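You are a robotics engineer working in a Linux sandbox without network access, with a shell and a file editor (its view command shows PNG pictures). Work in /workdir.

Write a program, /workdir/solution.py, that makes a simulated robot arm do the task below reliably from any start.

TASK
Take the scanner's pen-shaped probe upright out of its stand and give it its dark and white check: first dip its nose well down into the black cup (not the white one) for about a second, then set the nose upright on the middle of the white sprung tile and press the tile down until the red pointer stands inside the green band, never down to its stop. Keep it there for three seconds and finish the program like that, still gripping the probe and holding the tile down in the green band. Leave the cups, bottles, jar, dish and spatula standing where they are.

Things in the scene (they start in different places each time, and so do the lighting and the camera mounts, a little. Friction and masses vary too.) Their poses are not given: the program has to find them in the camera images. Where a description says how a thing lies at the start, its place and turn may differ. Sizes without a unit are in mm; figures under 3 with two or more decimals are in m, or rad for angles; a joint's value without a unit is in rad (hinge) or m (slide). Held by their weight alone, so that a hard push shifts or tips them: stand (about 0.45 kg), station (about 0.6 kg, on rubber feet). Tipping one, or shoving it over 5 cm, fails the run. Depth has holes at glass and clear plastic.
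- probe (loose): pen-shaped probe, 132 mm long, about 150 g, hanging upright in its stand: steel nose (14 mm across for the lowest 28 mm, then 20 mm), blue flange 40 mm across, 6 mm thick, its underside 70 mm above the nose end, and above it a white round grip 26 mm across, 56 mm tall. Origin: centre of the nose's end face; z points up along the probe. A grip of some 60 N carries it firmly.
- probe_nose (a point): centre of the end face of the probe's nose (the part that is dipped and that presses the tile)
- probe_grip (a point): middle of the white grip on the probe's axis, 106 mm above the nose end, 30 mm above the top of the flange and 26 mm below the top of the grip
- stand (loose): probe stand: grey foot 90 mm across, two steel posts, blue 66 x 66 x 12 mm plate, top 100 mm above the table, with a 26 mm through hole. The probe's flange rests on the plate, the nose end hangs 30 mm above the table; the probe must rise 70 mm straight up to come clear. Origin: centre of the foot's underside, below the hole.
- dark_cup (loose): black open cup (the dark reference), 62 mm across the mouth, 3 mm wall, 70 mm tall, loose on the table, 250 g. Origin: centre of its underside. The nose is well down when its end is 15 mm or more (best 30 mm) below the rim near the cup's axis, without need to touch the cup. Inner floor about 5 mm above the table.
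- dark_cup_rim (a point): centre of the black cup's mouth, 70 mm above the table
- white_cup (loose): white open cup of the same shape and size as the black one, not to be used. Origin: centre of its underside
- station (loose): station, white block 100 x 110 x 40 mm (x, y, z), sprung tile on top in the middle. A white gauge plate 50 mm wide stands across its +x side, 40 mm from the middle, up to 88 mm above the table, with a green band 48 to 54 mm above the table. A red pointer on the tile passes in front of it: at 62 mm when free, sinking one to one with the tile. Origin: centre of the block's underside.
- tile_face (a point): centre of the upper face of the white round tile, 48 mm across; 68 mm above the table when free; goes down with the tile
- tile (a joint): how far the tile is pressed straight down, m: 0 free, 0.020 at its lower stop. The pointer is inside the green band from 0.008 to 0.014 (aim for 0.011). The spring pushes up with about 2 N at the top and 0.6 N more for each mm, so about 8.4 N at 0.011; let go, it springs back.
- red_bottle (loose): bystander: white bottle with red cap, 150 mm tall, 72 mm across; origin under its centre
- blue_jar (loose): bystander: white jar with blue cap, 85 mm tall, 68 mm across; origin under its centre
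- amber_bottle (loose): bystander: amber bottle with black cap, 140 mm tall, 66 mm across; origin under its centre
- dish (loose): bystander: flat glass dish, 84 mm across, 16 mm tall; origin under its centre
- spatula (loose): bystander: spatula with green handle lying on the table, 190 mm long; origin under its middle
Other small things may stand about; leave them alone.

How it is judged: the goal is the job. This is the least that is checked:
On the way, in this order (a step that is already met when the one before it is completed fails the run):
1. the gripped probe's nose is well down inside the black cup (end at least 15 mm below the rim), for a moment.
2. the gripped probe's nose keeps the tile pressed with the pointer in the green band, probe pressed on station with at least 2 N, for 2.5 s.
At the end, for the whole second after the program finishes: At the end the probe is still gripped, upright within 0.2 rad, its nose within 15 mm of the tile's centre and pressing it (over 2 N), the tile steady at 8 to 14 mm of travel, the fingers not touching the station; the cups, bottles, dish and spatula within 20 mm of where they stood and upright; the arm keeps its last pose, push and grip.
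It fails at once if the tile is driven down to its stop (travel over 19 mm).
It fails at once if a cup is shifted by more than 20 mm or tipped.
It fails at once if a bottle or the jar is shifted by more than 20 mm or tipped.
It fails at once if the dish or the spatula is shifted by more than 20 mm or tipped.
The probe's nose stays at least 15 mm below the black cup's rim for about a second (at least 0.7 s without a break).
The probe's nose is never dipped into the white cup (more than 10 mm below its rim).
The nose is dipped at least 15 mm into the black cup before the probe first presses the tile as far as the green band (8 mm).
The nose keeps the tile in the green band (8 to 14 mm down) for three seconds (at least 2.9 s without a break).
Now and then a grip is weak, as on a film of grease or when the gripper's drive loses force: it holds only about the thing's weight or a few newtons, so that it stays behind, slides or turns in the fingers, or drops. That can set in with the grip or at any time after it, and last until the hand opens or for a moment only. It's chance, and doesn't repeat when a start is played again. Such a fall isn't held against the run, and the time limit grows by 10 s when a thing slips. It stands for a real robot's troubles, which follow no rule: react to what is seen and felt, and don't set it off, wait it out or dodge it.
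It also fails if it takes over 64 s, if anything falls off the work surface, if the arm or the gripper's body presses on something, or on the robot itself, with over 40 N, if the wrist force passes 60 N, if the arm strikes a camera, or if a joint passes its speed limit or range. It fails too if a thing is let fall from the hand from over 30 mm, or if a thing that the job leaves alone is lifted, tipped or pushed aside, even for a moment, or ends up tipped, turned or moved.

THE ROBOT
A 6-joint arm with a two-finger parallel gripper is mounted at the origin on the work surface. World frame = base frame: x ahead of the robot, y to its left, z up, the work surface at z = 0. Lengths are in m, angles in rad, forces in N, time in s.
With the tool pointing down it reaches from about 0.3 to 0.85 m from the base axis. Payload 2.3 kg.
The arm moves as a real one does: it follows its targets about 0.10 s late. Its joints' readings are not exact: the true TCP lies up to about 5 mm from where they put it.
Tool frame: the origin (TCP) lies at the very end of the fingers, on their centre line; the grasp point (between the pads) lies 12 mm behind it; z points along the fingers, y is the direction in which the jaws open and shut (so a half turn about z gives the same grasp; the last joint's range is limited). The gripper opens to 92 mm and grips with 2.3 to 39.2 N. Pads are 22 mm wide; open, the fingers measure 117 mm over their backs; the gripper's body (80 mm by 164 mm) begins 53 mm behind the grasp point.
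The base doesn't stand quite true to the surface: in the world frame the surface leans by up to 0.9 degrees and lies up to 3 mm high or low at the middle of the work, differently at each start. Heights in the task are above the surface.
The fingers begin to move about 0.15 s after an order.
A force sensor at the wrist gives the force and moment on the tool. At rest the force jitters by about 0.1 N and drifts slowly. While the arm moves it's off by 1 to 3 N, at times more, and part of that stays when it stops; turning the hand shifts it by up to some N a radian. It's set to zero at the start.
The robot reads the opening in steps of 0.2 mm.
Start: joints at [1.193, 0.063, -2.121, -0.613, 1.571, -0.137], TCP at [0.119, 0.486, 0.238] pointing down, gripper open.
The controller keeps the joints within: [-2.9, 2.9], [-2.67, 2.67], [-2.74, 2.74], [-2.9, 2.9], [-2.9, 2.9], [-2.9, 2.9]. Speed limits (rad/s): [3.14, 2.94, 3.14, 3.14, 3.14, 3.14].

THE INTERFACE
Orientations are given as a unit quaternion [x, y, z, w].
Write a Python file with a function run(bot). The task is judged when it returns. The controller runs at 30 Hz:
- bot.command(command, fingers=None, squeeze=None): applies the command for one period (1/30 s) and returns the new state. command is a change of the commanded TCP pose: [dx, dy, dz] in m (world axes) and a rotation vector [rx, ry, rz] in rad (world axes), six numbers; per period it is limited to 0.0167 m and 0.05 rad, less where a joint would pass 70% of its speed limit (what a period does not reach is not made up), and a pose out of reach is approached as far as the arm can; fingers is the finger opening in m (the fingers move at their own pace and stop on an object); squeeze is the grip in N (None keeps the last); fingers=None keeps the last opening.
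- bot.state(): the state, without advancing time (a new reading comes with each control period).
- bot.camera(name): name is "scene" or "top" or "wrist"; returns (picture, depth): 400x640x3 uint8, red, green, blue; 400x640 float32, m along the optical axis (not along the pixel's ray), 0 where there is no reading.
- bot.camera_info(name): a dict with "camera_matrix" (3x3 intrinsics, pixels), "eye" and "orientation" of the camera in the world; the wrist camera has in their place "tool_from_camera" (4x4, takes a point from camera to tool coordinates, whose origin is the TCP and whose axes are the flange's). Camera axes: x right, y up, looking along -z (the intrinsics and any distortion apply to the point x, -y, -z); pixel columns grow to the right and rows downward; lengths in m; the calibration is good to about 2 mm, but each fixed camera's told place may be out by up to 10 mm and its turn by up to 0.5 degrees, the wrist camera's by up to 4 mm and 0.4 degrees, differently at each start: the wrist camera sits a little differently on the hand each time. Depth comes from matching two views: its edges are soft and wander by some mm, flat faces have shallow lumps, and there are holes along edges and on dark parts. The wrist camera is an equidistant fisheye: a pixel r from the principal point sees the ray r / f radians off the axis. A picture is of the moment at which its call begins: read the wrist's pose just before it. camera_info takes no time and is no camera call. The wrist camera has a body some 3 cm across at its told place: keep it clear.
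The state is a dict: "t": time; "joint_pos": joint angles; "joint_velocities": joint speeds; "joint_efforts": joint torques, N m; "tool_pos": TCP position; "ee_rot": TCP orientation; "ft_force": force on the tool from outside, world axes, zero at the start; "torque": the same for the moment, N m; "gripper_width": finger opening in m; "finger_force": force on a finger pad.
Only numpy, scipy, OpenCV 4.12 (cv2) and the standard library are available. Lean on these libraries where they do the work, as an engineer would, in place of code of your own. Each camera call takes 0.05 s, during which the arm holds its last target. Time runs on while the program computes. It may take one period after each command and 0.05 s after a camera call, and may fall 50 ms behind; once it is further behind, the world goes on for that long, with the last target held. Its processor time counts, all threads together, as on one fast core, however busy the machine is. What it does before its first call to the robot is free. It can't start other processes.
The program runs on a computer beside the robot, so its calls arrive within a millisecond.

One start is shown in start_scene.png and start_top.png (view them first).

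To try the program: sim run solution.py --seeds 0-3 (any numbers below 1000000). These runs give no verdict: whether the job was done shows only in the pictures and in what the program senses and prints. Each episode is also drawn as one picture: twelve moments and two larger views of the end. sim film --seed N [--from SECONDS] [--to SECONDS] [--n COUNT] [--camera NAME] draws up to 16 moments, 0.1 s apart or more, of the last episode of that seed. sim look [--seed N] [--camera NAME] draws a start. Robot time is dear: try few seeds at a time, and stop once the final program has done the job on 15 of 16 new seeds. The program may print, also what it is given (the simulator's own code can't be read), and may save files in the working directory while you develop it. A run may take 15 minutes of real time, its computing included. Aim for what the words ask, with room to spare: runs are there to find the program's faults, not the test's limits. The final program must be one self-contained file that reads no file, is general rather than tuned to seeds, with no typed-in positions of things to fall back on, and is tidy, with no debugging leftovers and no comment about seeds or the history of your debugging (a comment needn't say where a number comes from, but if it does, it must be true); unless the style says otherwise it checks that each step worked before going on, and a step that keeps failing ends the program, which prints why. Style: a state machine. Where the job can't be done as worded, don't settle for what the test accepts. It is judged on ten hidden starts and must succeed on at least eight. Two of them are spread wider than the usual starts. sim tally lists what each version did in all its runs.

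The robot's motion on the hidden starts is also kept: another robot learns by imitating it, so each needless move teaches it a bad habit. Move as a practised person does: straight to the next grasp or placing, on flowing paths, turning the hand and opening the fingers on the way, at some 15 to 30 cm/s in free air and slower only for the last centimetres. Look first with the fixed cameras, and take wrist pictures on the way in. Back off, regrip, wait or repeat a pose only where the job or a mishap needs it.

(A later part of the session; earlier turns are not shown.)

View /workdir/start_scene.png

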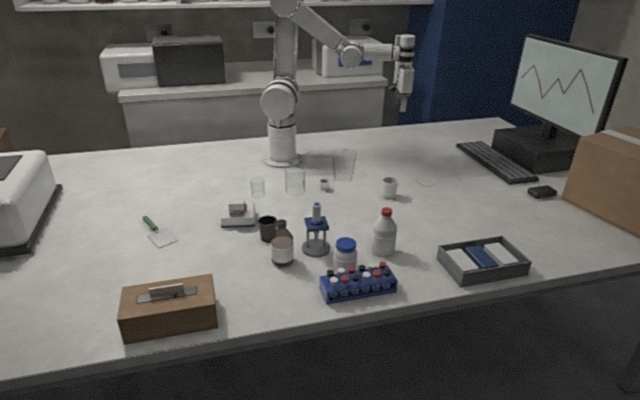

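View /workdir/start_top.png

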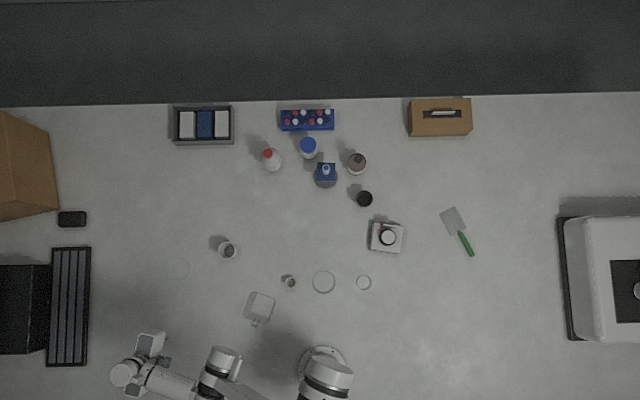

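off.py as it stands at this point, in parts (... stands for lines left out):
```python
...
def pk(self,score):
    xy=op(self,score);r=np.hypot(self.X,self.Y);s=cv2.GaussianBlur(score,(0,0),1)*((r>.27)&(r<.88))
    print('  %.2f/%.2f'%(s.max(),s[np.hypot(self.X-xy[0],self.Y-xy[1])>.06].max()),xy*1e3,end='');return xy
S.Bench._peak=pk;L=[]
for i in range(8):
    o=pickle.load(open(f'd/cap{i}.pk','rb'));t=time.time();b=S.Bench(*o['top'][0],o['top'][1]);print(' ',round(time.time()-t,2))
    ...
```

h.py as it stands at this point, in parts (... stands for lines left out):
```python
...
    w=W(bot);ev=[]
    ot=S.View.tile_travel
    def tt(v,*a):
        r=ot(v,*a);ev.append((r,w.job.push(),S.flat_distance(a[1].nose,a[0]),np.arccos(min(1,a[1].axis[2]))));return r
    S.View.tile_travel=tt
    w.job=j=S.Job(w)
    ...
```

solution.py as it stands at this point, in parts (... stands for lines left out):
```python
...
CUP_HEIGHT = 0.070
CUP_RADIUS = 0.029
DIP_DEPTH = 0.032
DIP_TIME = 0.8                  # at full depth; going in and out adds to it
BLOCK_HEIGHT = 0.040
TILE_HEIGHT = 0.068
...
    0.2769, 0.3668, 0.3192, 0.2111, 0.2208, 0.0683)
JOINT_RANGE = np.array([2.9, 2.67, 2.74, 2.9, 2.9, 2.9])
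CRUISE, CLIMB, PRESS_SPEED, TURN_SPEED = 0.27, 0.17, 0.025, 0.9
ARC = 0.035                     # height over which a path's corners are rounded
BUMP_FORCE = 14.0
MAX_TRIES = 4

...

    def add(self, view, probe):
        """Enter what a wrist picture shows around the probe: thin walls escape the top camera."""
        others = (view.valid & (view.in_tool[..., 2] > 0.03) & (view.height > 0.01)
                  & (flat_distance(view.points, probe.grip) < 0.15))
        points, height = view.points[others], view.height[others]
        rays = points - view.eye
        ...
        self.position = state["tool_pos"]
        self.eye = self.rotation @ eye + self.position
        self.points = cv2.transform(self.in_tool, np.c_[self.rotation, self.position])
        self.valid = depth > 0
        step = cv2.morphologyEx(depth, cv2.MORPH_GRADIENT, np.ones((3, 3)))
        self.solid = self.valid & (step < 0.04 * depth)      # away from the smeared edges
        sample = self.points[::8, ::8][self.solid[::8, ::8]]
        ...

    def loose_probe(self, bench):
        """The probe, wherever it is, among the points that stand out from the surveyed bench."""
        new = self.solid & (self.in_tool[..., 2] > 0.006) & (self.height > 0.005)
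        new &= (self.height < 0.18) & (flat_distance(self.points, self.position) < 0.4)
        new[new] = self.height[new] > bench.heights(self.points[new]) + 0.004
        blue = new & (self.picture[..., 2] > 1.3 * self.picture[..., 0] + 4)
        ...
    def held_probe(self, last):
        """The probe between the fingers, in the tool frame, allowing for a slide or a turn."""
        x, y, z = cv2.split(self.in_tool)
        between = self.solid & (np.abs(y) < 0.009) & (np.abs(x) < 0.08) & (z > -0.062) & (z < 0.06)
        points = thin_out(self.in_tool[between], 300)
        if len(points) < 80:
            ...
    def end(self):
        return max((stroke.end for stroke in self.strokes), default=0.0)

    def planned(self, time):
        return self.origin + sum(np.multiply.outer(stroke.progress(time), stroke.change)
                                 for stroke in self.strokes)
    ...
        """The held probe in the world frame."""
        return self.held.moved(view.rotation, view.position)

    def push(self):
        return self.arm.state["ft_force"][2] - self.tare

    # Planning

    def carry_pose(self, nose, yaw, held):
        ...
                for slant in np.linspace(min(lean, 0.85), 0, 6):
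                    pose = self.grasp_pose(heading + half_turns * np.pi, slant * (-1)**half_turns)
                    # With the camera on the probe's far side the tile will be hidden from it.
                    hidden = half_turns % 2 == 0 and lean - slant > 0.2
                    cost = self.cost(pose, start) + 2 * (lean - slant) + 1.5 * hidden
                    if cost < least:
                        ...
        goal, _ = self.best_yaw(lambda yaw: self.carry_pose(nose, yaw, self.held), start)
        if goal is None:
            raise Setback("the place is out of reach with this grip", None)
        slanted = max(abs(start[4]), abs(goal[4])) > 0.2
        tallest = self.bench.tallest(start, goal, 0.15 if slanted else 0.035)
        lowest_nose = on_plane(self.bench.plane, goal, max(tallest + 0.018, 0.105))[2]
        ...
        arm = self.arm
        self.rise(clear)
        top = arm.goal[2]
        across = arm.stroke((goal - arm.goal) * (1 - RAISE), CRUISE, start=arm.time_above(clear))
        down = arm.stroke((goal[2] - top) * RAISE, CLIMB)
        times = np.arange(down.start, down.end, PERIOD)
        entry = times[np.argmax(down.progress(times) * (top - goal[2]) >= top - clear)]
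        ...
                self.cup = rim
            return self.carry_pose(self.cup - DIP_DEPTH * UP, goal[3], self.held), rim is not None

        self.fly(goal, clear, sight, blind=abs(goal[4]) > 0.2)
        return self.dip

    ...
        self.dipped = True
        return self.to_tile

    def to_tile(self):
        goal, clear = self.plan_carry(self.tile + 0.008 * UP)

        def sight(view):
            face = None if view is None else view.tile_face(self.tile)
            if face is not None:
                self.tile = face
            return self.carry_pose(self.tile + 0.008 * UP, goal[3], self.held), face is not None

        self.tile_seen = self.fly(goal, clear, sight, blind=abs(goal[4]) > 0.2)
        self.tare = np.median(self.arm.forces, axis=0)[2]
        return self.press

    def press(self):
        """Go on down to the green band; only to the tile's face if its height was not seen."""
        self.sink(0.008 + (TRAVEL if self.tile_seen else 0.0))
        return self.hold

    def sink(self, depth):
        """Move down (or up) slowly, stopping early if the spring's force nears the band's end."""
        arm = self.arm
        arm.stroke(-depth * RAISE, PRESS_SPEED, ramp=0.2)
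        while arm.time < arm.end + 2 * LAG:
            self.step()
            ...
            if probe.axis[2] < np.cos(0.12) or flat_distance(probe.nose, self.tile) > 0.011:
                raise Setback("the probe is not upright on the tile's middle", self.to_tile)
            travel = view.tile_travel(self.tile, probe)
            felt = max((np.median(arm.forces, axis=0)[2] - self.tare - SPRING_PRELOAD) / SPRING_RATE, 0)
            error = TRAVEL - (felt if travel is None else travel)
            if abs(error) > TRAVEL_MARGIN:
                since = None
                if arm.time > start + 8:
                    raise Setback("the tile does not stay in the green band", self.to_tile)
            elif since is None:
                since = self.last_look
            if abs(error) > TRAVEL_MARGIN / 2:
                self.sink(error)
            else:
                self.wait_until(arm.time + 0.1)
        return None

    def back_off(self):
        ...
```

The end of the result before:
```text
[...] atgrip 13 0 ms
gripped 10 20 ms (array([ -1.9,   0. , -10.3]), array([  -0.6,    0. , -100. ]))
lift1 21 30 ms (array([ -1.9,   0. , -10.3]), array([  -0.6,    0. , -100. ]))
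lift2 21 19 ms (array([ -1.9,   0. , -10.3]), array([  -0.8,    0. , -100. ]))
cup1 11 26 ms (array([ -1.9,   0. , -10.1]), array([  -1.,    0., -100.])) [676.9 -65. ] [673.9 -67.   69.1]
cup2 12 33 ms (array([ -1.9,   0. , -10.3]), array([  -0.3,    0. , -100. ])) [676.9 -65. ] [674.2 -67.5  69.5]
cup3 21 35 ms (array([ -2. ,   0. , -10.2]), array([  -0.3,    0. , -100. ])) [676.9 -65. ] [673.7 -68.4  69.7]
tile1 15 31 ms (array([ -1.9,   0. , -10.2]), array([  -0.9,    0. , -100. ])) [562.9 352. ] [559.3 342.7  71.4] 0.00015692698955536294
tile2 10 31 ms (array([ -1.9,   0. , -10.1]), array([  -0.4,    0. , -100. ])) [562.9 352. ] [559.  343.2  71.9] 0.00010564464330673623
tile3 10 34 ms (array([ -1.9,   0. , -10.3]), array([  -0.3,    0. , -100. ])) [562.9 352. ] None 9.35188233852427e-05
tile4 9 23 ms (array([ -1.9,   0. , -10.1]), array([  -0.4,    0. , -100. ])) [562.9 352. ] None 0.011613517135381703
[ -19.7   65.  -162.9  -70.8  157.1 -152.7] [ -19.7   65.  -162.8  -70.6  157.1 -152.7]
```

```bash
cd /workdir; sed -i 's/^S.Bench._peak=pk;L=\[\]/S.Bench._peak=pk;L=[]\ndef ex(self,p):\n    c=p[self.distance(p)<.008];print("  [%d %.2f]"%(len(c),self.support(c)\/max(1,len(c))),np.percentile(self.distance(c),[10,50,75,90])*1e3,end=" ");return oe(self,p)\noe=S.Probe.explains;S.Probe.explains=ex/' off.py; python off.py | tail -n 32 | cut -c1-200
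```

```text
  0.82/0.00 [392. 389.]  0.77/0.42 [ 497. -199.]  0.91/0.11 [ 524. -316.]
  [400 0.96] [-0.8 -0.   0.4  0.7] far 13 21 ms [400.9 373.  133.8]
  [54 0.96] [-0.6 -0.   0.3  0.7] above 12 15 ms None
  [51 0.98] [-0.6 -0.1  0.2  0.5]   [400 0.97] [-0.7 -0.   0.3  0.6] near 13 132 ms None (array([400.2, 373. , 133.3]), array([  0.3,  -0.6, 100. ])) 0.11638808250427246
atgrip 12 0 ms
  [272 0.90] [-0.6  0.   0.4  1.1] gripped 13 25 ms (array([-2.7,  0. , -9.2]), array([  -0.1,    0. , -100. ]))
  [246 0.93] [-0.5  0.   0.3  0.7] lift1 13 26 ms (array([-3. ,  0. , -9.2]), array([   1.,    0., -100.]))
  [300 0.98] [-0.5 -0.1  0.3  0.6] lift2 12 26 ms (array([-3. ,  0. , -9.2]), array([   0.7,    0. , -100. ]))
  [300 0.98] [-0.6 -0.   0.3  0.5] cup1 15 39 ms (array([-3. ,  0. , -9.3]), array([   0.9,    0. , -100. ])) [ 505.9 -215. ] [ 504.5 -220.4   73.8]
  [300 0.97] [-0.7 -0.   0.3  0.6] cup2 13 45 ms (array([-3. ,  0. , -9.2]), array([   1.,    0., -100.])) [ 505.9 -215. ] [ 505.  -220.7   73.8]
  [300 0.97] [-0.7 -0.   0.3  0.6] cup3 12 29 ms (array([-3.1,  0. , -9.2]), array([   0.9,    0. , -100. ])) [ 505.9 -215. ] [ 504.8 -221.6   73.8]
  [300 0.97] [-0.7 -0.1  0.2  0.6] tile1 11 33 ms (array([-3.1,  0. , -9.3]), array([   0.8,    0. , -100. ])) [ 532.9 -332. ] [ 535.1 -336.7   72.1] 0.00013391214609146523
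  [300 0.97] [-0.7 -0.   0.2  0.6] tile2 11 30 ms (array([-3.1,  0. , -9.3]), array([   1.4,    0. , -100. ])) [ 532.9 -332. ] [ 535.4 -336.4   72. ] 0.00022501039505005288
  [300 0.97] [-0.6 -0.   0.3  0.5] tile3 10 45 ms (array([-3.2,  0. , -9.3]), array([   1.3,    0. , -100. ])) [ 532.9 -332. ] [ 535.5 -336.3   72. ] 0.0002108542919158976
  [300 0.98] [-0.7 -0.   0.3  0.6] tile4 14 31 ms (array([-3. ,  0. , -9.3]), array([   0.6,    0. , -100. ])) [ 532.9 -332. ] None 0.0163573092520237
[ -52.6   38.1 -209.4  -90.4  157.  -185.6] [ -52.6   38.1 -209.4  -90.6  157.1 -185.6]
  0.50/0.00 [476. 152.]  0.76/0.41 [680. -64.]  0.90/0.07 [566. 353.]
  [400 0.96] [-0.8 -0.   0.3  0.7] far 13 18 ms [472.9 151.  129.7]
  [37 0.96] [-0.7 -0.1  0.4  0.7] above 12 14 ms None
  [40 0.96] [-0.9  0.1  0.4  0.8]   [400 0.96] [-0.7 -0.   0.4  0.7] near 16 132 ms None (array([472.3, 151.9, 129.7]), array([ -0.6,  -1. , 100. ])) 0.11601042747497559
atgrip 16 0 ms
  [267 0.89] [-0.6  0.   0.4  1.3] gripped 10 24 ms (array([ -1.9,   0. , -10.3]), array([  -0.6,    0. , -100. ]))
  [247 0.93] [-0.6 -0.   0.4  0.7] lift1 11 22 ms (array([ -1.9,   0. , -10.3]), array([  -0.6,    0. , -100. ]))
  [300 0.98] [-0.6 -0.   0.3  0.6] lift2 16 22 ms (array([ -1.9,   0. , -10.3]), array([  -0.8,    0. , -100. ]))
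  [300 0.97] [-0.7 -0.   0.3  0.8] cup1 15 34 ms (array([ -1.9,   0. , -10.1]), array([  -1.,    0., -100.])) [676.9 -65. ] [673.9 -67.   69.1]
  [300 0.97] [-0.6 -0.   0.3  0.6] cup2 15 36 ms (array([ -1.9,   0. , -10.3]), array([  -0.3,    0. , -100. ])) [676.9 -65. ] [674.2 -67.5  69.5]
  [299 0.97] [-0.6 -0.   0.3  0.6] cup3 13 39 ms (array([ -2. ,   0. , -10.2]), array([  -0.3,    0. , -100. ])) [676.9 -65. ] [673.7 -68.4  69.7]
  [300 0.97] [-0.6 -0.   0.3  0.6] tile1 23 41 ms (array([ -1.9,   0. , -10.2]), array([  -0.9,    0. , -100. ])) [562.9 352. ] [559.3 342.7  71.4] 0.00015692698955536294
  [300 0.98] [-0.6 -0.   0.3  0.6] tile2 12 38 ms (array([ -1.9,   0. , -10.1]), array([  -0.4,    0. , -100. ])) [562.9 352. ] [559.  343.2  71.9] 0.00010564464330673623
  [300 0.97] [-0.6 -0.   0.3  0.6] tile3 14 36 ms (array([ -1.9,   0. , -10.3]), array([  -0.3,    0. , -100. ])) [562.9 352. ] None 9.35188233852427e-05
  [300 0.97] [-0.6  0.   0.3  0.6] tile4 14 32 ms (array([ -1.9,   0. , -10.1]), array([  -0.4,    0. , -100. ])) [562.9 352. ] None 0.011613517135381703
[ -19.7   65.  -162.9  -70.8  157.1 -152.7] [ -19.7   65.  -162.8  -70.6  157.1 -152.7]
```

```bash
cd /workdir; cat > rep.py <<'E'
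s=open('/workdir/solution.py').read()
def rep(a,b):
    global s
    assert s.count(a)==1,(s.count(a),a)
    s=s.replace(a,b)
def between(a,b,new):
    global s
    i=s.index(a);j=s.index(b,i);s=s[:i]+new+s[j:]
def save():open('/workdir/solution.py','w').write(s)
E
python - <<'E'
from rep import *
rep('''        self.valid = depth > 0
''','''        _, y, z = cv2.split(self.in_tool)
        hand = (z < -0.062) | ((z < 0.006) & (np.abs(y) > state["gripper_width"] / 2 - 0.004))
        self.valid = (depth > 0) & ~hand
''')
rep("new = self.solid & (self.in_tool[..., 2] > 0.006) & (self.height > 0.005)\n        new &= (self.height < 0.18) & (flat_distance(self.points, self.position) < 0.4)",
"new = self._around(self.position, 0.4) & self.solid\n        new &= (self.height > 0.005) & (self.height < 0.18)")
rep("(np.abs(x) < 0.08) & (z > -0.062) & (z < 0.06)","(np.abs(x) < 0.08) & (z < 0.06)")
rep('''        others = (view.valid & (view.in_tool[..., 2] > 0.03) & (view.height > 0.01)
                  & (flat_distance(view.points, probe.grip) < 0.15))''','''        others = (view.solid & (view.height > 0.01) & (view.height < 0.16)
                  & (flat_distance(view.points, probe.grip) < 0.15))''')
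save()
E
python off.py | grep -E "far|above|near|tile4"|cut -c1-200; sim run h.py --seeds 0-3
```

```text
  [400 0.96] [-0.8 -0.   0.4  0.7] far 14 28 ms [400.9 373.  133.8]
  [400 0.97] [-0.7 -0.   0.3  0.6] above 17 16 ms [400.4 372.8 133.5]
  [400 0.97] [-0.8 -0.   0.3  0.6]   [400 0.97] [-0.7 -0.   0.3  0.6] near 15 115 ms [400.2 373.  133.3] (array([400.2, 373. , 133.3]), array([  0.3,  -0.6, 100. ])) 0.09751033782958984
  [300 0.98] [-0.6 -0.   0.3  0.6] tile4 18 42 ms (array([-2.9,  0. , -9.3]), array([   0.6,    0. , -100. ])) [ 532.2 -332. ] None 0.01638700726628304
  [400 0.96] [-0.8 -0.   0.3  0.7] far 17 19 ms [472.9 151.  129.7]
  [400 0.96] [-0.8 -0.   0.4  0.7] above 14 15 ms [473.  151.9 129.6]
  [400 0.96] [-0.8 -0.   0.4  0.7]   [400 0.96] [-0.7 -0.   0.4  0.7] near 19 133 ms [472.3 151.9 129.8] (array([472.3, 151.9, 129.7]), array([ -0.6,  -1. , 100. ])) 0.11386728286743164
  [300 0.98] [-0.6 -0.   0.3  0.5] tile4 27 31 ms (array([ -2. ,   0. , -10.4]), array([  -0.4,    0. , -100. ])) [562.3 352.9] None 0.01161688852310181
seed 0: ran (17.41 s, 0.23 s of it while the program computed)
  peaks (forces smoothed over 0.04 s; joint_speed as a share of its limit): {'wrist_N': 6.7, 'joint_speed': 0.24}
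  printed:
    Done after 16.1 s: probe dipped, tile held in the green band.
    approach@0.3 grip@3.9 lift@4.6 to_cup@5.3 dip@7.6 to_tile@8.6 press@11.5 hold@12.7
    travel 9.6/9.6N 10.7/10.3N 10.6/10.3N 10.7/10.4N 10.6/10.4N 10.7/10.3N 10.7/10.3N off 1.0 mm lean 0.008
    held 4.5:(0,-12,0.00) 4.6:(1,-11,-0.01) minF 39.198129773139954
    69_1
seed 1: ran (15.39 s, 0.28 s of it while the program computed)
  peaks (forces smoothed over 0.04 s; joint_speed as a share of its limit): {'wrist_N': 6.58, 'joint_speed': 0.23}
  printed:
    Done after 14.0 s: probe dipped, tile held in the green band.
    approach@0.3 grip@2.3 lift@2.9 to_cup@3.6 dip@6.8 to_tile@7.8 press@9.6 hold@10.7
    travel 9.5/8.3N 10.7/8.8N 10.7/8.7N 10.7/8.8N 10.7/8.8N 10.6/8.8N 10.7/8.7N off 1.2 mm lean 0.016
    held 2.8:(-0,-12,0.00) 2.9:(-1,-10,0.00) 3.4:(-1,-10,0.02) minF 39.17223497431678
    40_37
seed 2: ran (16.11 s, 0.24 s of it while the program computed)
  peaks (forces smoothed over 0.04 s; joint_speed as a share of its limit): {'wrist_N': 7.07, 'joint_speed': 0.25}
  printed:
    Done after 14.8 s: probe dipped, tile held in the green band.
    approach@0.3 grip@3.0 lift@3.6 to_cup@4.4 dip@6.4 to_tile@7.4 press@10.3 hold@11.5
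    travel 11.6/9.5N 11.6/9.6N 11.6/9.6N 11.7/9.6N 11.6/9.7N 11.7/9.4N 11.6/9.4N off 1.3 mm lean 0.003
    held 3.5:(0,-12,0.00) minF 39.19622004032135
    47_15
seed 3: ran (16.86 s, 0.28 s of it while the program computed)
  peaks (forces smoothed over 0.04 s; joint_speed as a share of its limit): {'wrist_N': 7.31, 'joint_speed': 0.23}
  printed:
    Done after 15.5 s: probe dipped, tile held in the green band.
    approach@0.4 grip@3.3 lift@3.9 to_cup@4.7 dip@6.7 to_tile@7.7 press@11.1 hold@12.2
    travel 11.8/9.1N 11.7/9.1N 11.8/9.0N 11.8/9.2N 11.8/9.1N 11.8/9.0N 11.8/9.1N off 1.2 mm lean 0.003
    held 3.9:(0,-12,0.00) minF 39.09837853861973
    52_8
seed 0 drawn, picture: /workdir/pics/film_14_0.png
seed 1 drawn, picture: /workdir/pics/film_14_1.png
seed 2 drawn, picture: /workdir/pics/film_14_2.png
seed 3 drawn, picture: /workdir/pics/film_14_3.png
4 run
```

```bash
cd /workdir; cat > pl.py <<'E'
import pickle,numpy as np,cv2,sys
rows=[]
for f in sys.argv[1:]:
    o=pickle.load(open(f'd/r_{f}.pk','rb'));L=o['log']
    t=np.array([l[2]['t'] for l in L]);p=np.array([l[2]['tool_pos'] for l in L]);F=np.array([l[2]['ft_force'] for l in L])
    v=np.r_[0,np.linalg.norm(np.diff(p,axis=0),axis=1)/np.diff(t)]
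    c=np.full((420,1900,3),255,'u1');sx=1400/t[-1]
    for y in range(0,400,100):cv2.line(c,(0,400-y),(1400,400-y),(220,220,220))
    def P(x,y,col):cv2.polylines(c,[np.int32(np.c_[x,y])],False,col,1,cv2.LINE_AA)
    P(t*sx,400-v*1000,(255,0,0));P(t*sx,400-p[:,2]*1000,(0,140,0));P(t*sx,300-F[:,2]*20,(0,0,255));P(t*sx,400-np.array([l[2]['gripper_width'] for l in L])*1e3,(0,0,0))
    for q in o['pics']:cv2.line(c,(int(q[2]['t']*sx),405),(int(q[2]['t']*sx),420),(0,0,0))
    for i,l in enumerate(L):
        if i==0 or L[i-1][0]!=l[0]:cv2.putText(c,l[0],(int(t[i]*sx),15+15*(i%3)),0,.5,(0,0,0))
    s=np.r_[0,np.cumsum(np.linalg.norm(np.diff(p[:,:2],axis=0),axis=1))];P(1400+s*480/s[-1],400-p[:,2]*1000,(0,0,0))
    rows.append(c)
cv2.imwrite('t.png',np.vstack(rows))
E
python pl.py 69_1 40_37 47_15
```

View /workdir/t.png

View /workdir/pics/film_14_0.png

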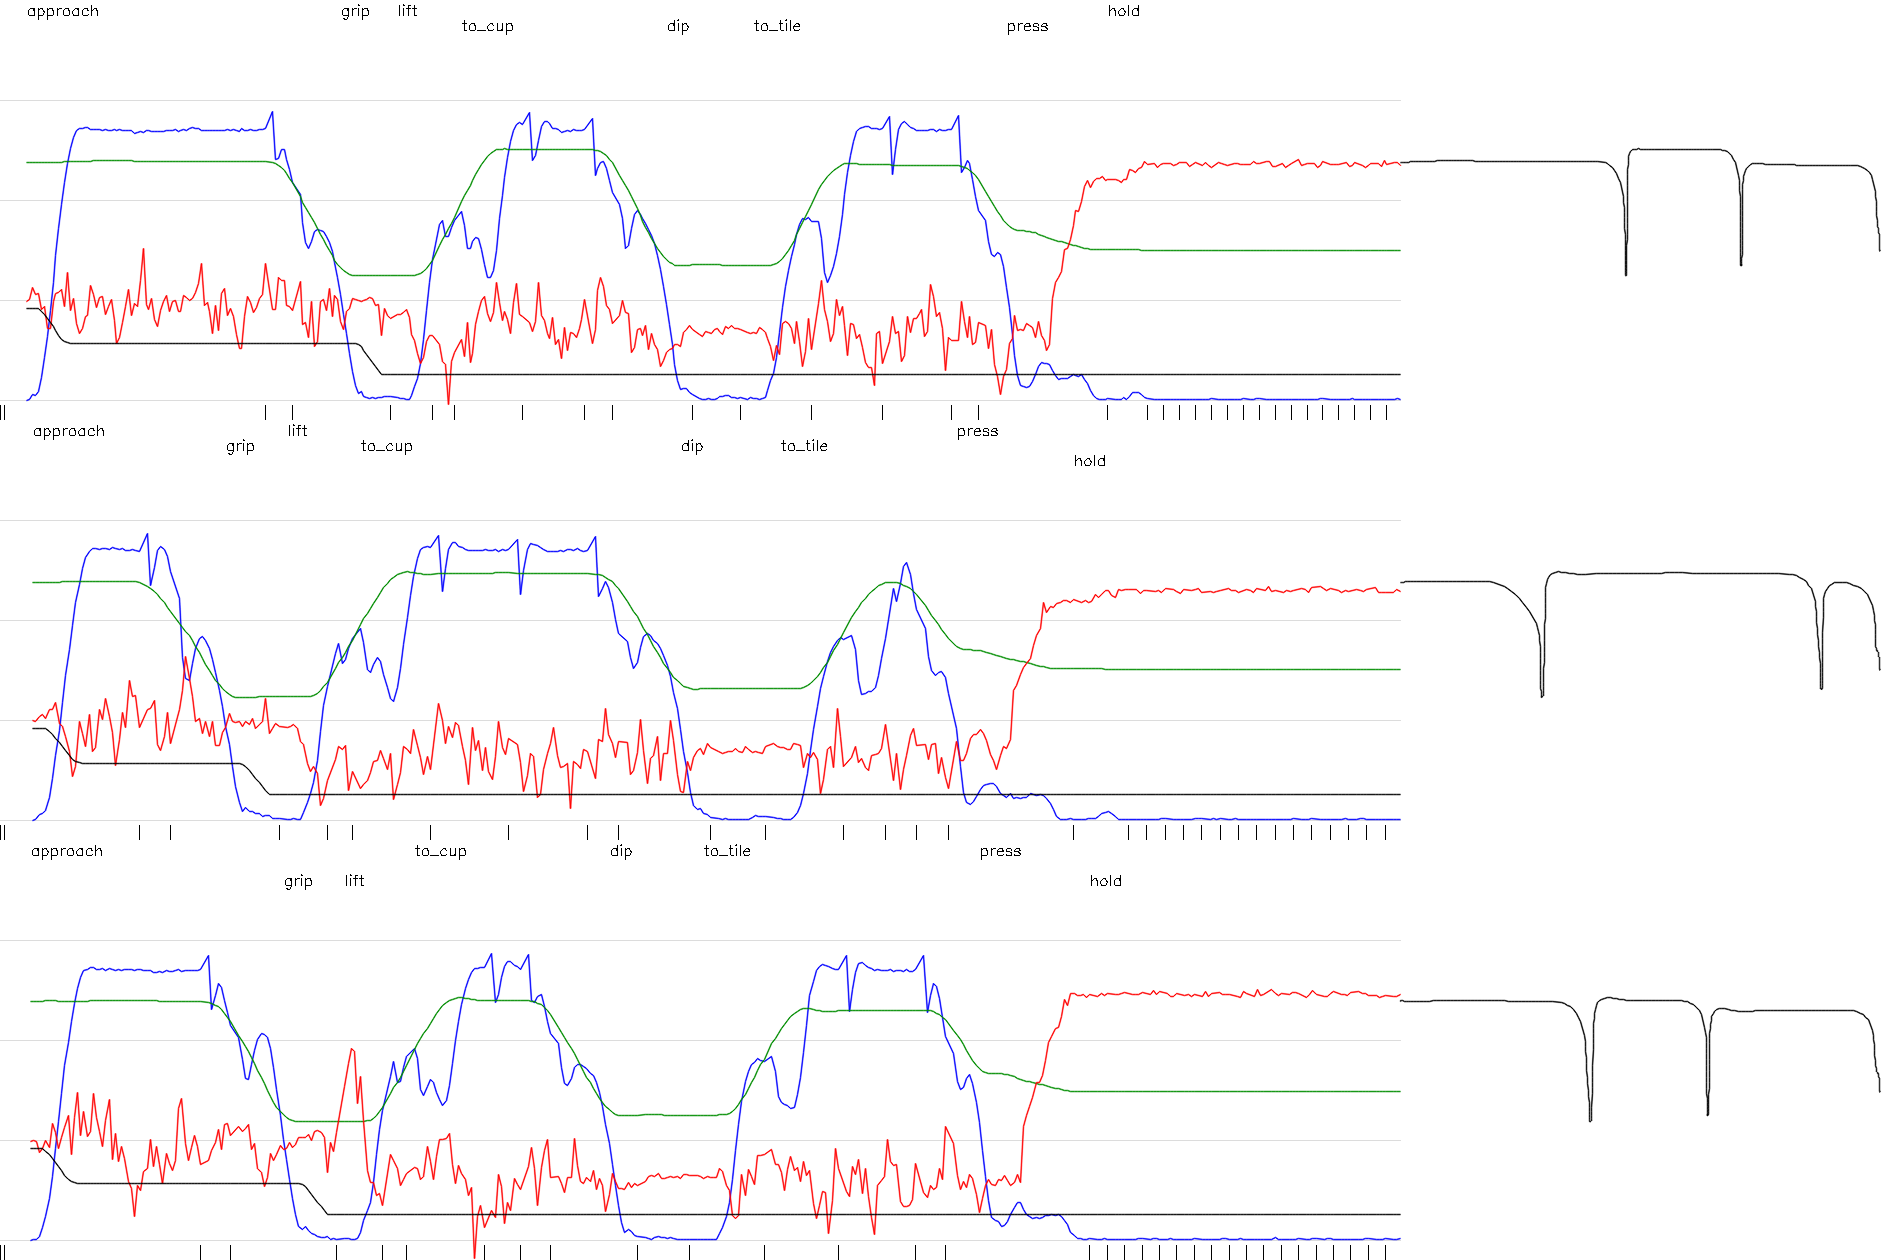

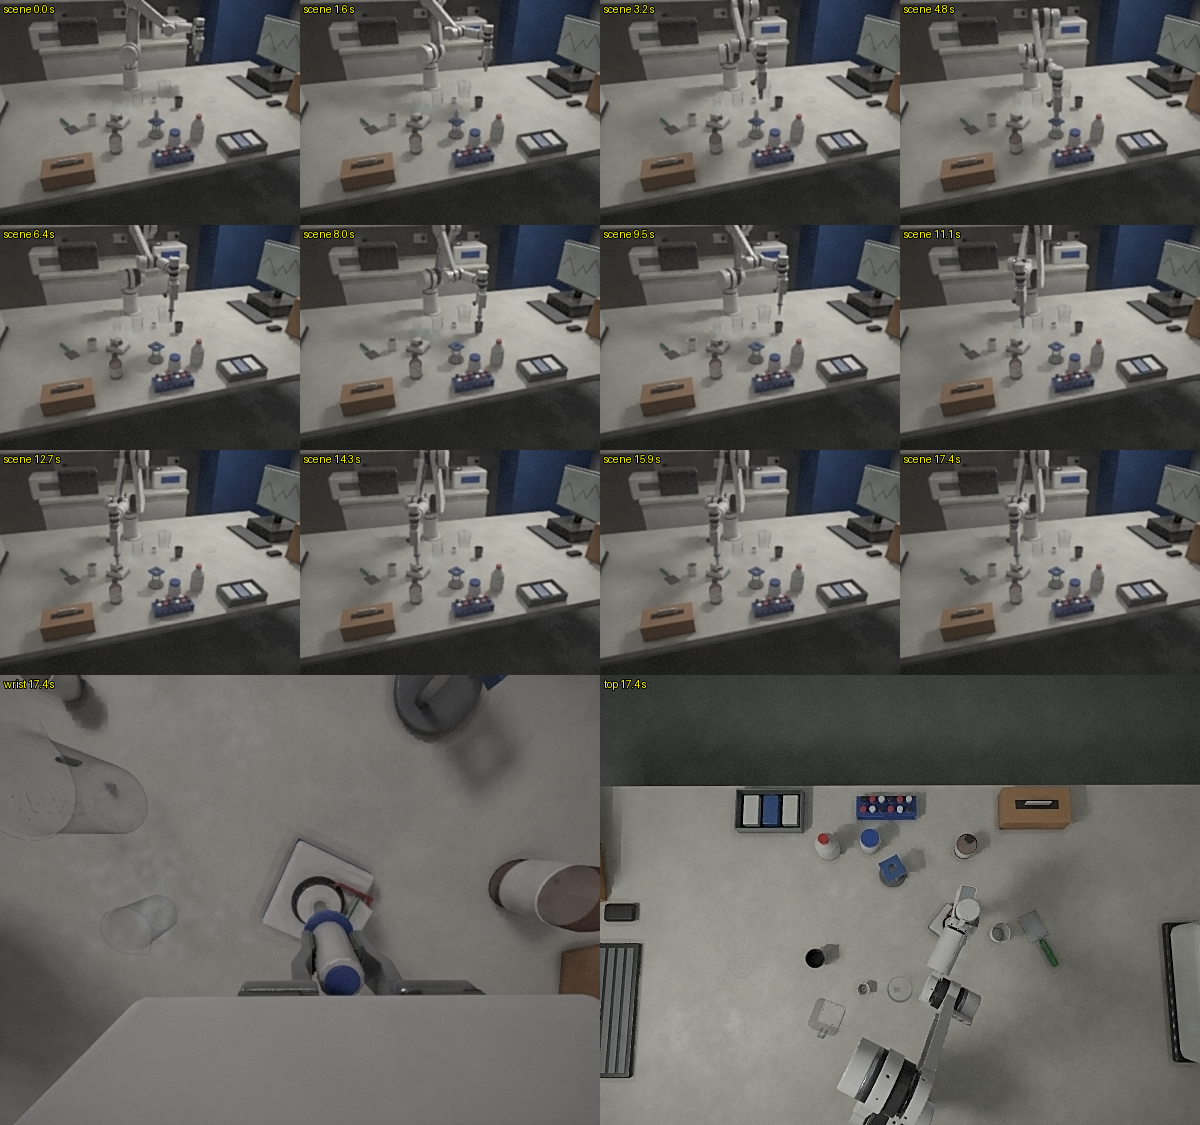

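```bash
cd /workdir; python - <<'E'
from rep import *
rep("ARC = 0.035 ","ARC = 0.040 ")
rep("DIP_TIME = 0.8 ","DIP_TIME = 0.7 ")
rep("        across = arm.stroke((goal - arm.goal) * (1 - RAISE), CRUISE, start=arm.time_above(clear))",
"        across = arm.stroke((goal - arm.goal) * (1 - RAISE), CRUISE,\n                            start=arm.time_above(clear) - 0.1)")
between("    def to_tile(self):","    def sink(",'''    def to_tile(self):
        goal, clear = self.plan_carry(self.tile + HOVER * UP)

        def sight(view):
            face = None if view is None else view.tile_face(self.tile)
            if face is not None:
                self.tile = face
            return self.carry_pose(self.tile + HOVER * UP, goal[3], self.held), face is not None

        self.tile_seen = self.fly(goal, clear, sight, blind=abs(goal[4]) > SLANTED)
        return self.press

    def press(self):
        """Go on down to the green band; only to the tile's face if its height was not seen."""
        arm = self.arm
        arm.stroke(-(HOVER + (TRAVEL if self.tile_seen else 0.0)) * RAISE, PRESS_SPEED, ramp=0.2)
        self.wait_until(arm.time + 0.42)
        self.tare = arm.lift_force()        # moving slowly, and not yet touching
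        self.finish_push()
        return self.hold

''')
between("    def sink(","    def hold(",'''    def finish_push(self):
        """Let a slow downward stroke run out, unless the spring's force leaves the band first."""
        arm = self.arm
        while arm.time < arm.end + 2 * LAG:
            self.step()
            if self.felt_travel(arm.state["ft_force"][2]) > TRAVEL + 0.0035:
                arm.origin, arm.strokes = arm.planned(arm.time - LAG), []

''')
between("    def push(self):","    # Planning",'''    def felt_travel(self, force):
        """The tile's travel that an upward force on the hand stands for."""
        return max(force - self.tare - SPRING_PRELOAD, 0.0) / SPRING_RATE

''')
rep('''            felt = max((np.median(arm.forces, axis=0)[2] - self.tare - SPRING_PRELOAD) / SPRING_RATE, 0)
            error = TRAVEL - (felt if travel is None else travel)
''','''            error = TRAVEL - (self.felt_travel(arm.lift_force()) if travel is None else travel)
''')
rep('''            if abs(error) > TRAVEL_MARGIN / 2:
                self.sink(error)
            else:
                self.wait_until(arm.time + 0.1)
''','''            if abs(error) < 0.0014:
                self.wait_until(arm.time + 0.1)
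                continue
            arm.stroke(-error * RAISE, PRESS_SPEED, ramp=0.2)
            if error > 0:
                self.finish_push()
            self.wait_until(arm.end + 2 * LAG)
''')
rep('''    def planned(self, time):''','''    def lift_force(self):
        """The upward force on the hand over the last few periods."""
        return np.mean(self.forces, axis=0)[2]

    def planned(self, time):''')
rep("blind=abs(goal[4]) > 0.2)","blind=abs(goal[4]) > SLANTED)")
rep("max(abs(start[4]), abs(goal[4])) > 0.2","max(abs(start[4]), abs(goal[4])) > SLANTED")
rep("lean - slant > 0.2","lean - slant > SLANTED")
rep("BUMP_FORCE = 14.0","HOVER = 0.011                   # the nose's height over the tile where the slow press begins\nSLANTED = 0.2                   # pitch beyond which the hand may hide the cup or the tile\nBUMP_FORCE = 14.0")
save()
E
sed -i 's/w.job.push()/w.job.arm.lift_force()-w.job.tare/' h.py
echo '{"state":"to_tile","after":0.5,"for":100,"squeeze":2.3}' > cfg.json; sim run h.py --seeds 4
echo '{"state":"to_cup","after":1.0,"for":0.3,"fingers":0.034}' > cfg.json; sim run h.py --seeds 5-7
```

```text
seed 4: ran (17.73 s, 0.27 s of it while the program computed)
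  peaks (forces smoothed over 0.04 s; joint_speed as a share of its limit): {'wrist_N': 6.93, 'joint_speed': 0.21}
  printed:
    inject 8.31
    Done after 16.4 s: probe dipped, tile held in the green band.
    approach@0.3 grip@3.2 lift@3.8 to_cup@4.6 dip@6.9 to_tile@7.8 press@10.5 hold@11.8
    travel 6.5/5.8N 7.7/6.7N 10.5/8.5N 10.5/8.5N 10.5/8.5N 10.5/8.6N 10.5/8.5N off 1.3 mm lean 0.010
    held 3.7:(0,-12,0.00) 4.3:(0,-11,0.02) 11.9:(0,-15,0.01) 12.5:(0,-19,0.01) minF 2.299600727856159
    61_25
seed 4 drawn, picture: /workdir/pics/film_15_4.png
1 run
seed 5: ran (10.19 s, 0.41 s of it while the program computed)
  peaks (forces smoothed over 0.04 s; joint_speed as a share of its limit): {'wrist_N': 1.99, 'joint_speed': 0.25}
  printed:
    inject 6.75
    7.4 s, to_cup: the probe has left the fingers
    8.9 s, approach: there is no room or reach to grip the probe where it is
    Giving up in 'approach': there is no room or reach to grip the probe where it is
    approach@0.3 grip@4.4 lift@5.0 to_cup@5.8 search@7.4
    held 5.0:(-0,-12,-0.00) minF 0.0
    56_-29
seed 6: stopped at 20.80 s: the program stopped with an error, or used up its computing time (20.8 s, 0.28 s of it while the program computed)
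  peaks (forces smoothed over 0.04 s; joint_speed as a share of its limit): {'wrist_N': 6.97, 'joint_speed': 0.23}
  printed:
    Traceback (most recent call last):
      File "/workdir/h.py", line 33, in run
        pickle.dump(dict(log=[(a,b,c,None if d is None else tuple(d)) for a,b,c,d in w.log],pics=w.pics,winf=bot.camera_info('wrist'),tinf=bot.camera_info('top'),cup=j.cup,tile=j.tile),open(f'/workdir/d/r_{name}.pk','wb'))
        ~~~~~~~~~~~^^^^^^^^^^^^^^^^^^^^^^^^^^^^^^^^^^^^^^^^^^^^^^^^^^^^^^^^^^^^^^^^^^^^^^^^^^^^^^^^^^^^^^^^^^^^^^^^^^^^^^^^^^^^^^^^^^^^^^^^^^^^^^^^^^^^^^^^^^^^^^^^^^^^^^^^^^^^^^^^^^^^^^^^^^^^^^^^^^^^^^^^^^^^^^^^^^^^^^^^^^^
    OSError: [Errno 27] File too large
    inject 6.52
    7.1 s, to_cup: the probe has left the fingers
    Done after 20.8 s: probe dipped, tile held in the green band.
    approach@0.3 grip@4.2 lift@4.8 to_cup@5.5 search@7.2 approach@9.0 grip@10.4 lift@11.1 to_cup@11.8 dip@13.0 to_tile@13.9 press@16.1 hold@17.4
    travel 10.1/7.3N 10.2/7.4N 10.1/7.4N 10.2/7.4N 10.2/7.4N 10.1/7.5N 10.1/7.5N off 1.0 mm lean 0.005
    held 4.7:(0,-12,0.00) 11.0:(0,-12,-0.00) 11.6:(0,-10,-0.00) minF 0.0
    66_-13
seed 7: stopped at 21.54 s: the program stopped with an error, or used up its computing time (21.54 s, 0.29 s of it while the program computed)
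  peaks (forces smoothed over 0.04 s; joint_speed as a share of its limit): {'wrist_N': 6.75, 'joint_speed': 0.34}
  printed:
    Traceback (most recent call last):
      File "/workdir/h.py", line 33, in run
        pickle.dump(dict(log=[(a,b,c,None if d is None else tuple(d)) for a,b,c,d in w.log],pics=w.pics,winf=bot.camera_info('wrist'),tinf=bot.camera_info('top'),cup=j.cup,tile=j.tile),open(f'/workdir/d/r_{name}.pk','wb'))
        ~~~~~~~~~~~^^^^^^^^^^^^^^^^^^^^^^^^^^^^^^^^^^^^^^^^^^^^^^^^^^^^^^^^^^^^^^^^^^^^^^^^^^^^^^^^^^^^^^^^^^^^^^^^^^^^^^^^^^^^^^^^^^^^^^^^^^^^^^^^^^^^^^^^^^^^^^^^^^^^^^^^^^^^^^^^^^^^^^^^^^^^^^^^^^^^^^^^^^^^^^^^^^^^^^^^^^^
    OSError: [Errno 27] File too large
    inject 6.02
    6.6 s, to_cup: the probe has left the fingers
    Done after 21.5 s: probe dipped, tile held in the green band.
    approach@0.3 grip@3.6 lift@4.3 to_cup@5.0 search@6.7 approach@8.3 grip@9.9 lift@10.5 to_cup@11.3 dip@12.4 to_tile@13.3 press@16.9 hold@18.2
    travel 10.5/7.9N 10.6/7.9N 10.5/7.8N 10.5/7.8N 10.6/7.9N 10.6/7.9N 10.5/7.9N off 1.0 mm lean 0.003
    held 4.2:(0,-12,0.00) 4.3:(1,-11,-0.01) 6.5:(4,32,0.04) 10.4:(-0,-12,0.00) minF 0.0
    60_-1
seed 5 drawn, picture: /workdir/pics/film_18_5.png
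seed 6 drawn, picture: /workdir/pics/film_18_6.png
seed 7 drawn, picture: /workdir/pics/film_18_7.png
3 run
```

View /workdir/pics/film_18_5.png

```bash
cd /workdir; ls -la d | tail -n 12; sim film --seed 6 --from 6.5 --to 12 --n 9 --camera wrist; sim film --seed 7 --from 6 --to 11.5 --n 9 --camera wrist
```

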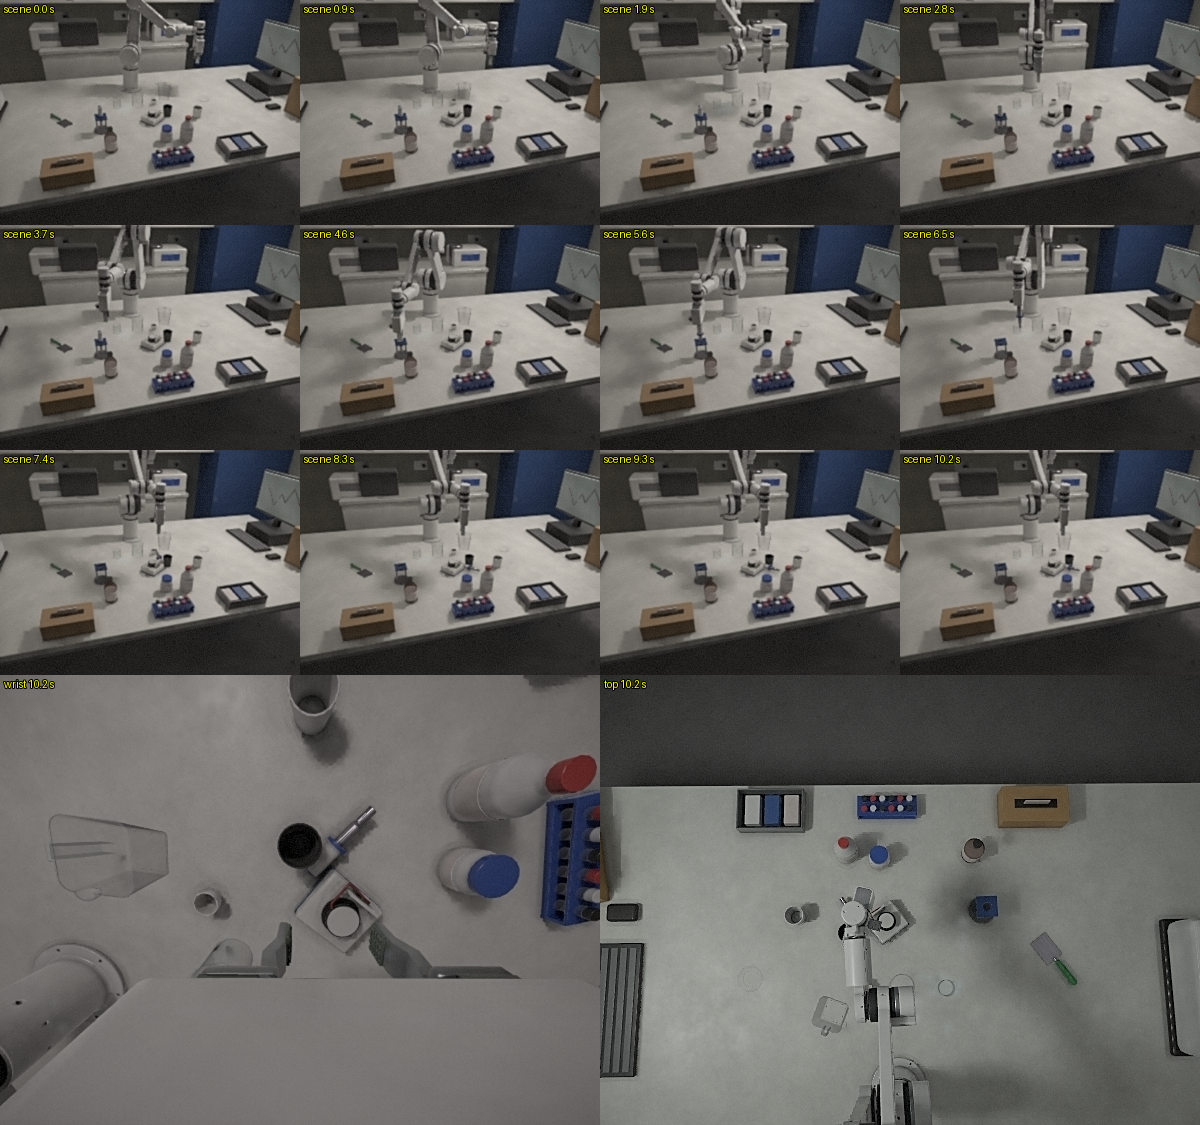

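```text
-rw-r--r-- 1 agent agent  7170241 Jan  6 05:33 cap6.pk
-rw-r--r-- 1 agent agent  7170241 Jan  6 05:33 cap7.pk
-rw-r--r-- 1 agent agent 28989748 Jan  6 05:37 ex_393.pk
-rw-r--r-- 1 agent agent 28989748 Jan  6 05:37 ex_477.pk
-rw-r--r-- 1 agent agent 59378480 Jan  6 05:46 r_40_37.pk
-rw-r--r-- 1 agent agent 61183334 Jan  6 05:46 r_47_15.pk
-rw-r--r-- 1 agent agent 62987984 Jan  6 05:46 r_52_8.pk
-rw-r--r-- 1 agent agent 19862189 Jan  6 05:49 r_56_-29.pk
-rw-r--r-- 1 agent agent 67108864 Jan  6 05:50 r_60_-1.pk
-rw-r--r-- 1 agent agent 64796117 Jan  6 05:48 r_61_25.pk
-rw-r--r-- 1 agent agent 67108864 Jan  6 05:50 r_66_-13.pk
-rw-r--r-- 1 agent agent 59415305 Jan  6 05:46 r_69_1.pk
picture: /workdir/pics/part_0_6.png
picture: /workdir/pics/part_1_7.png
```

View /workdir/pics/part_0_6.png

View /workdir/pics/part_1_7.png

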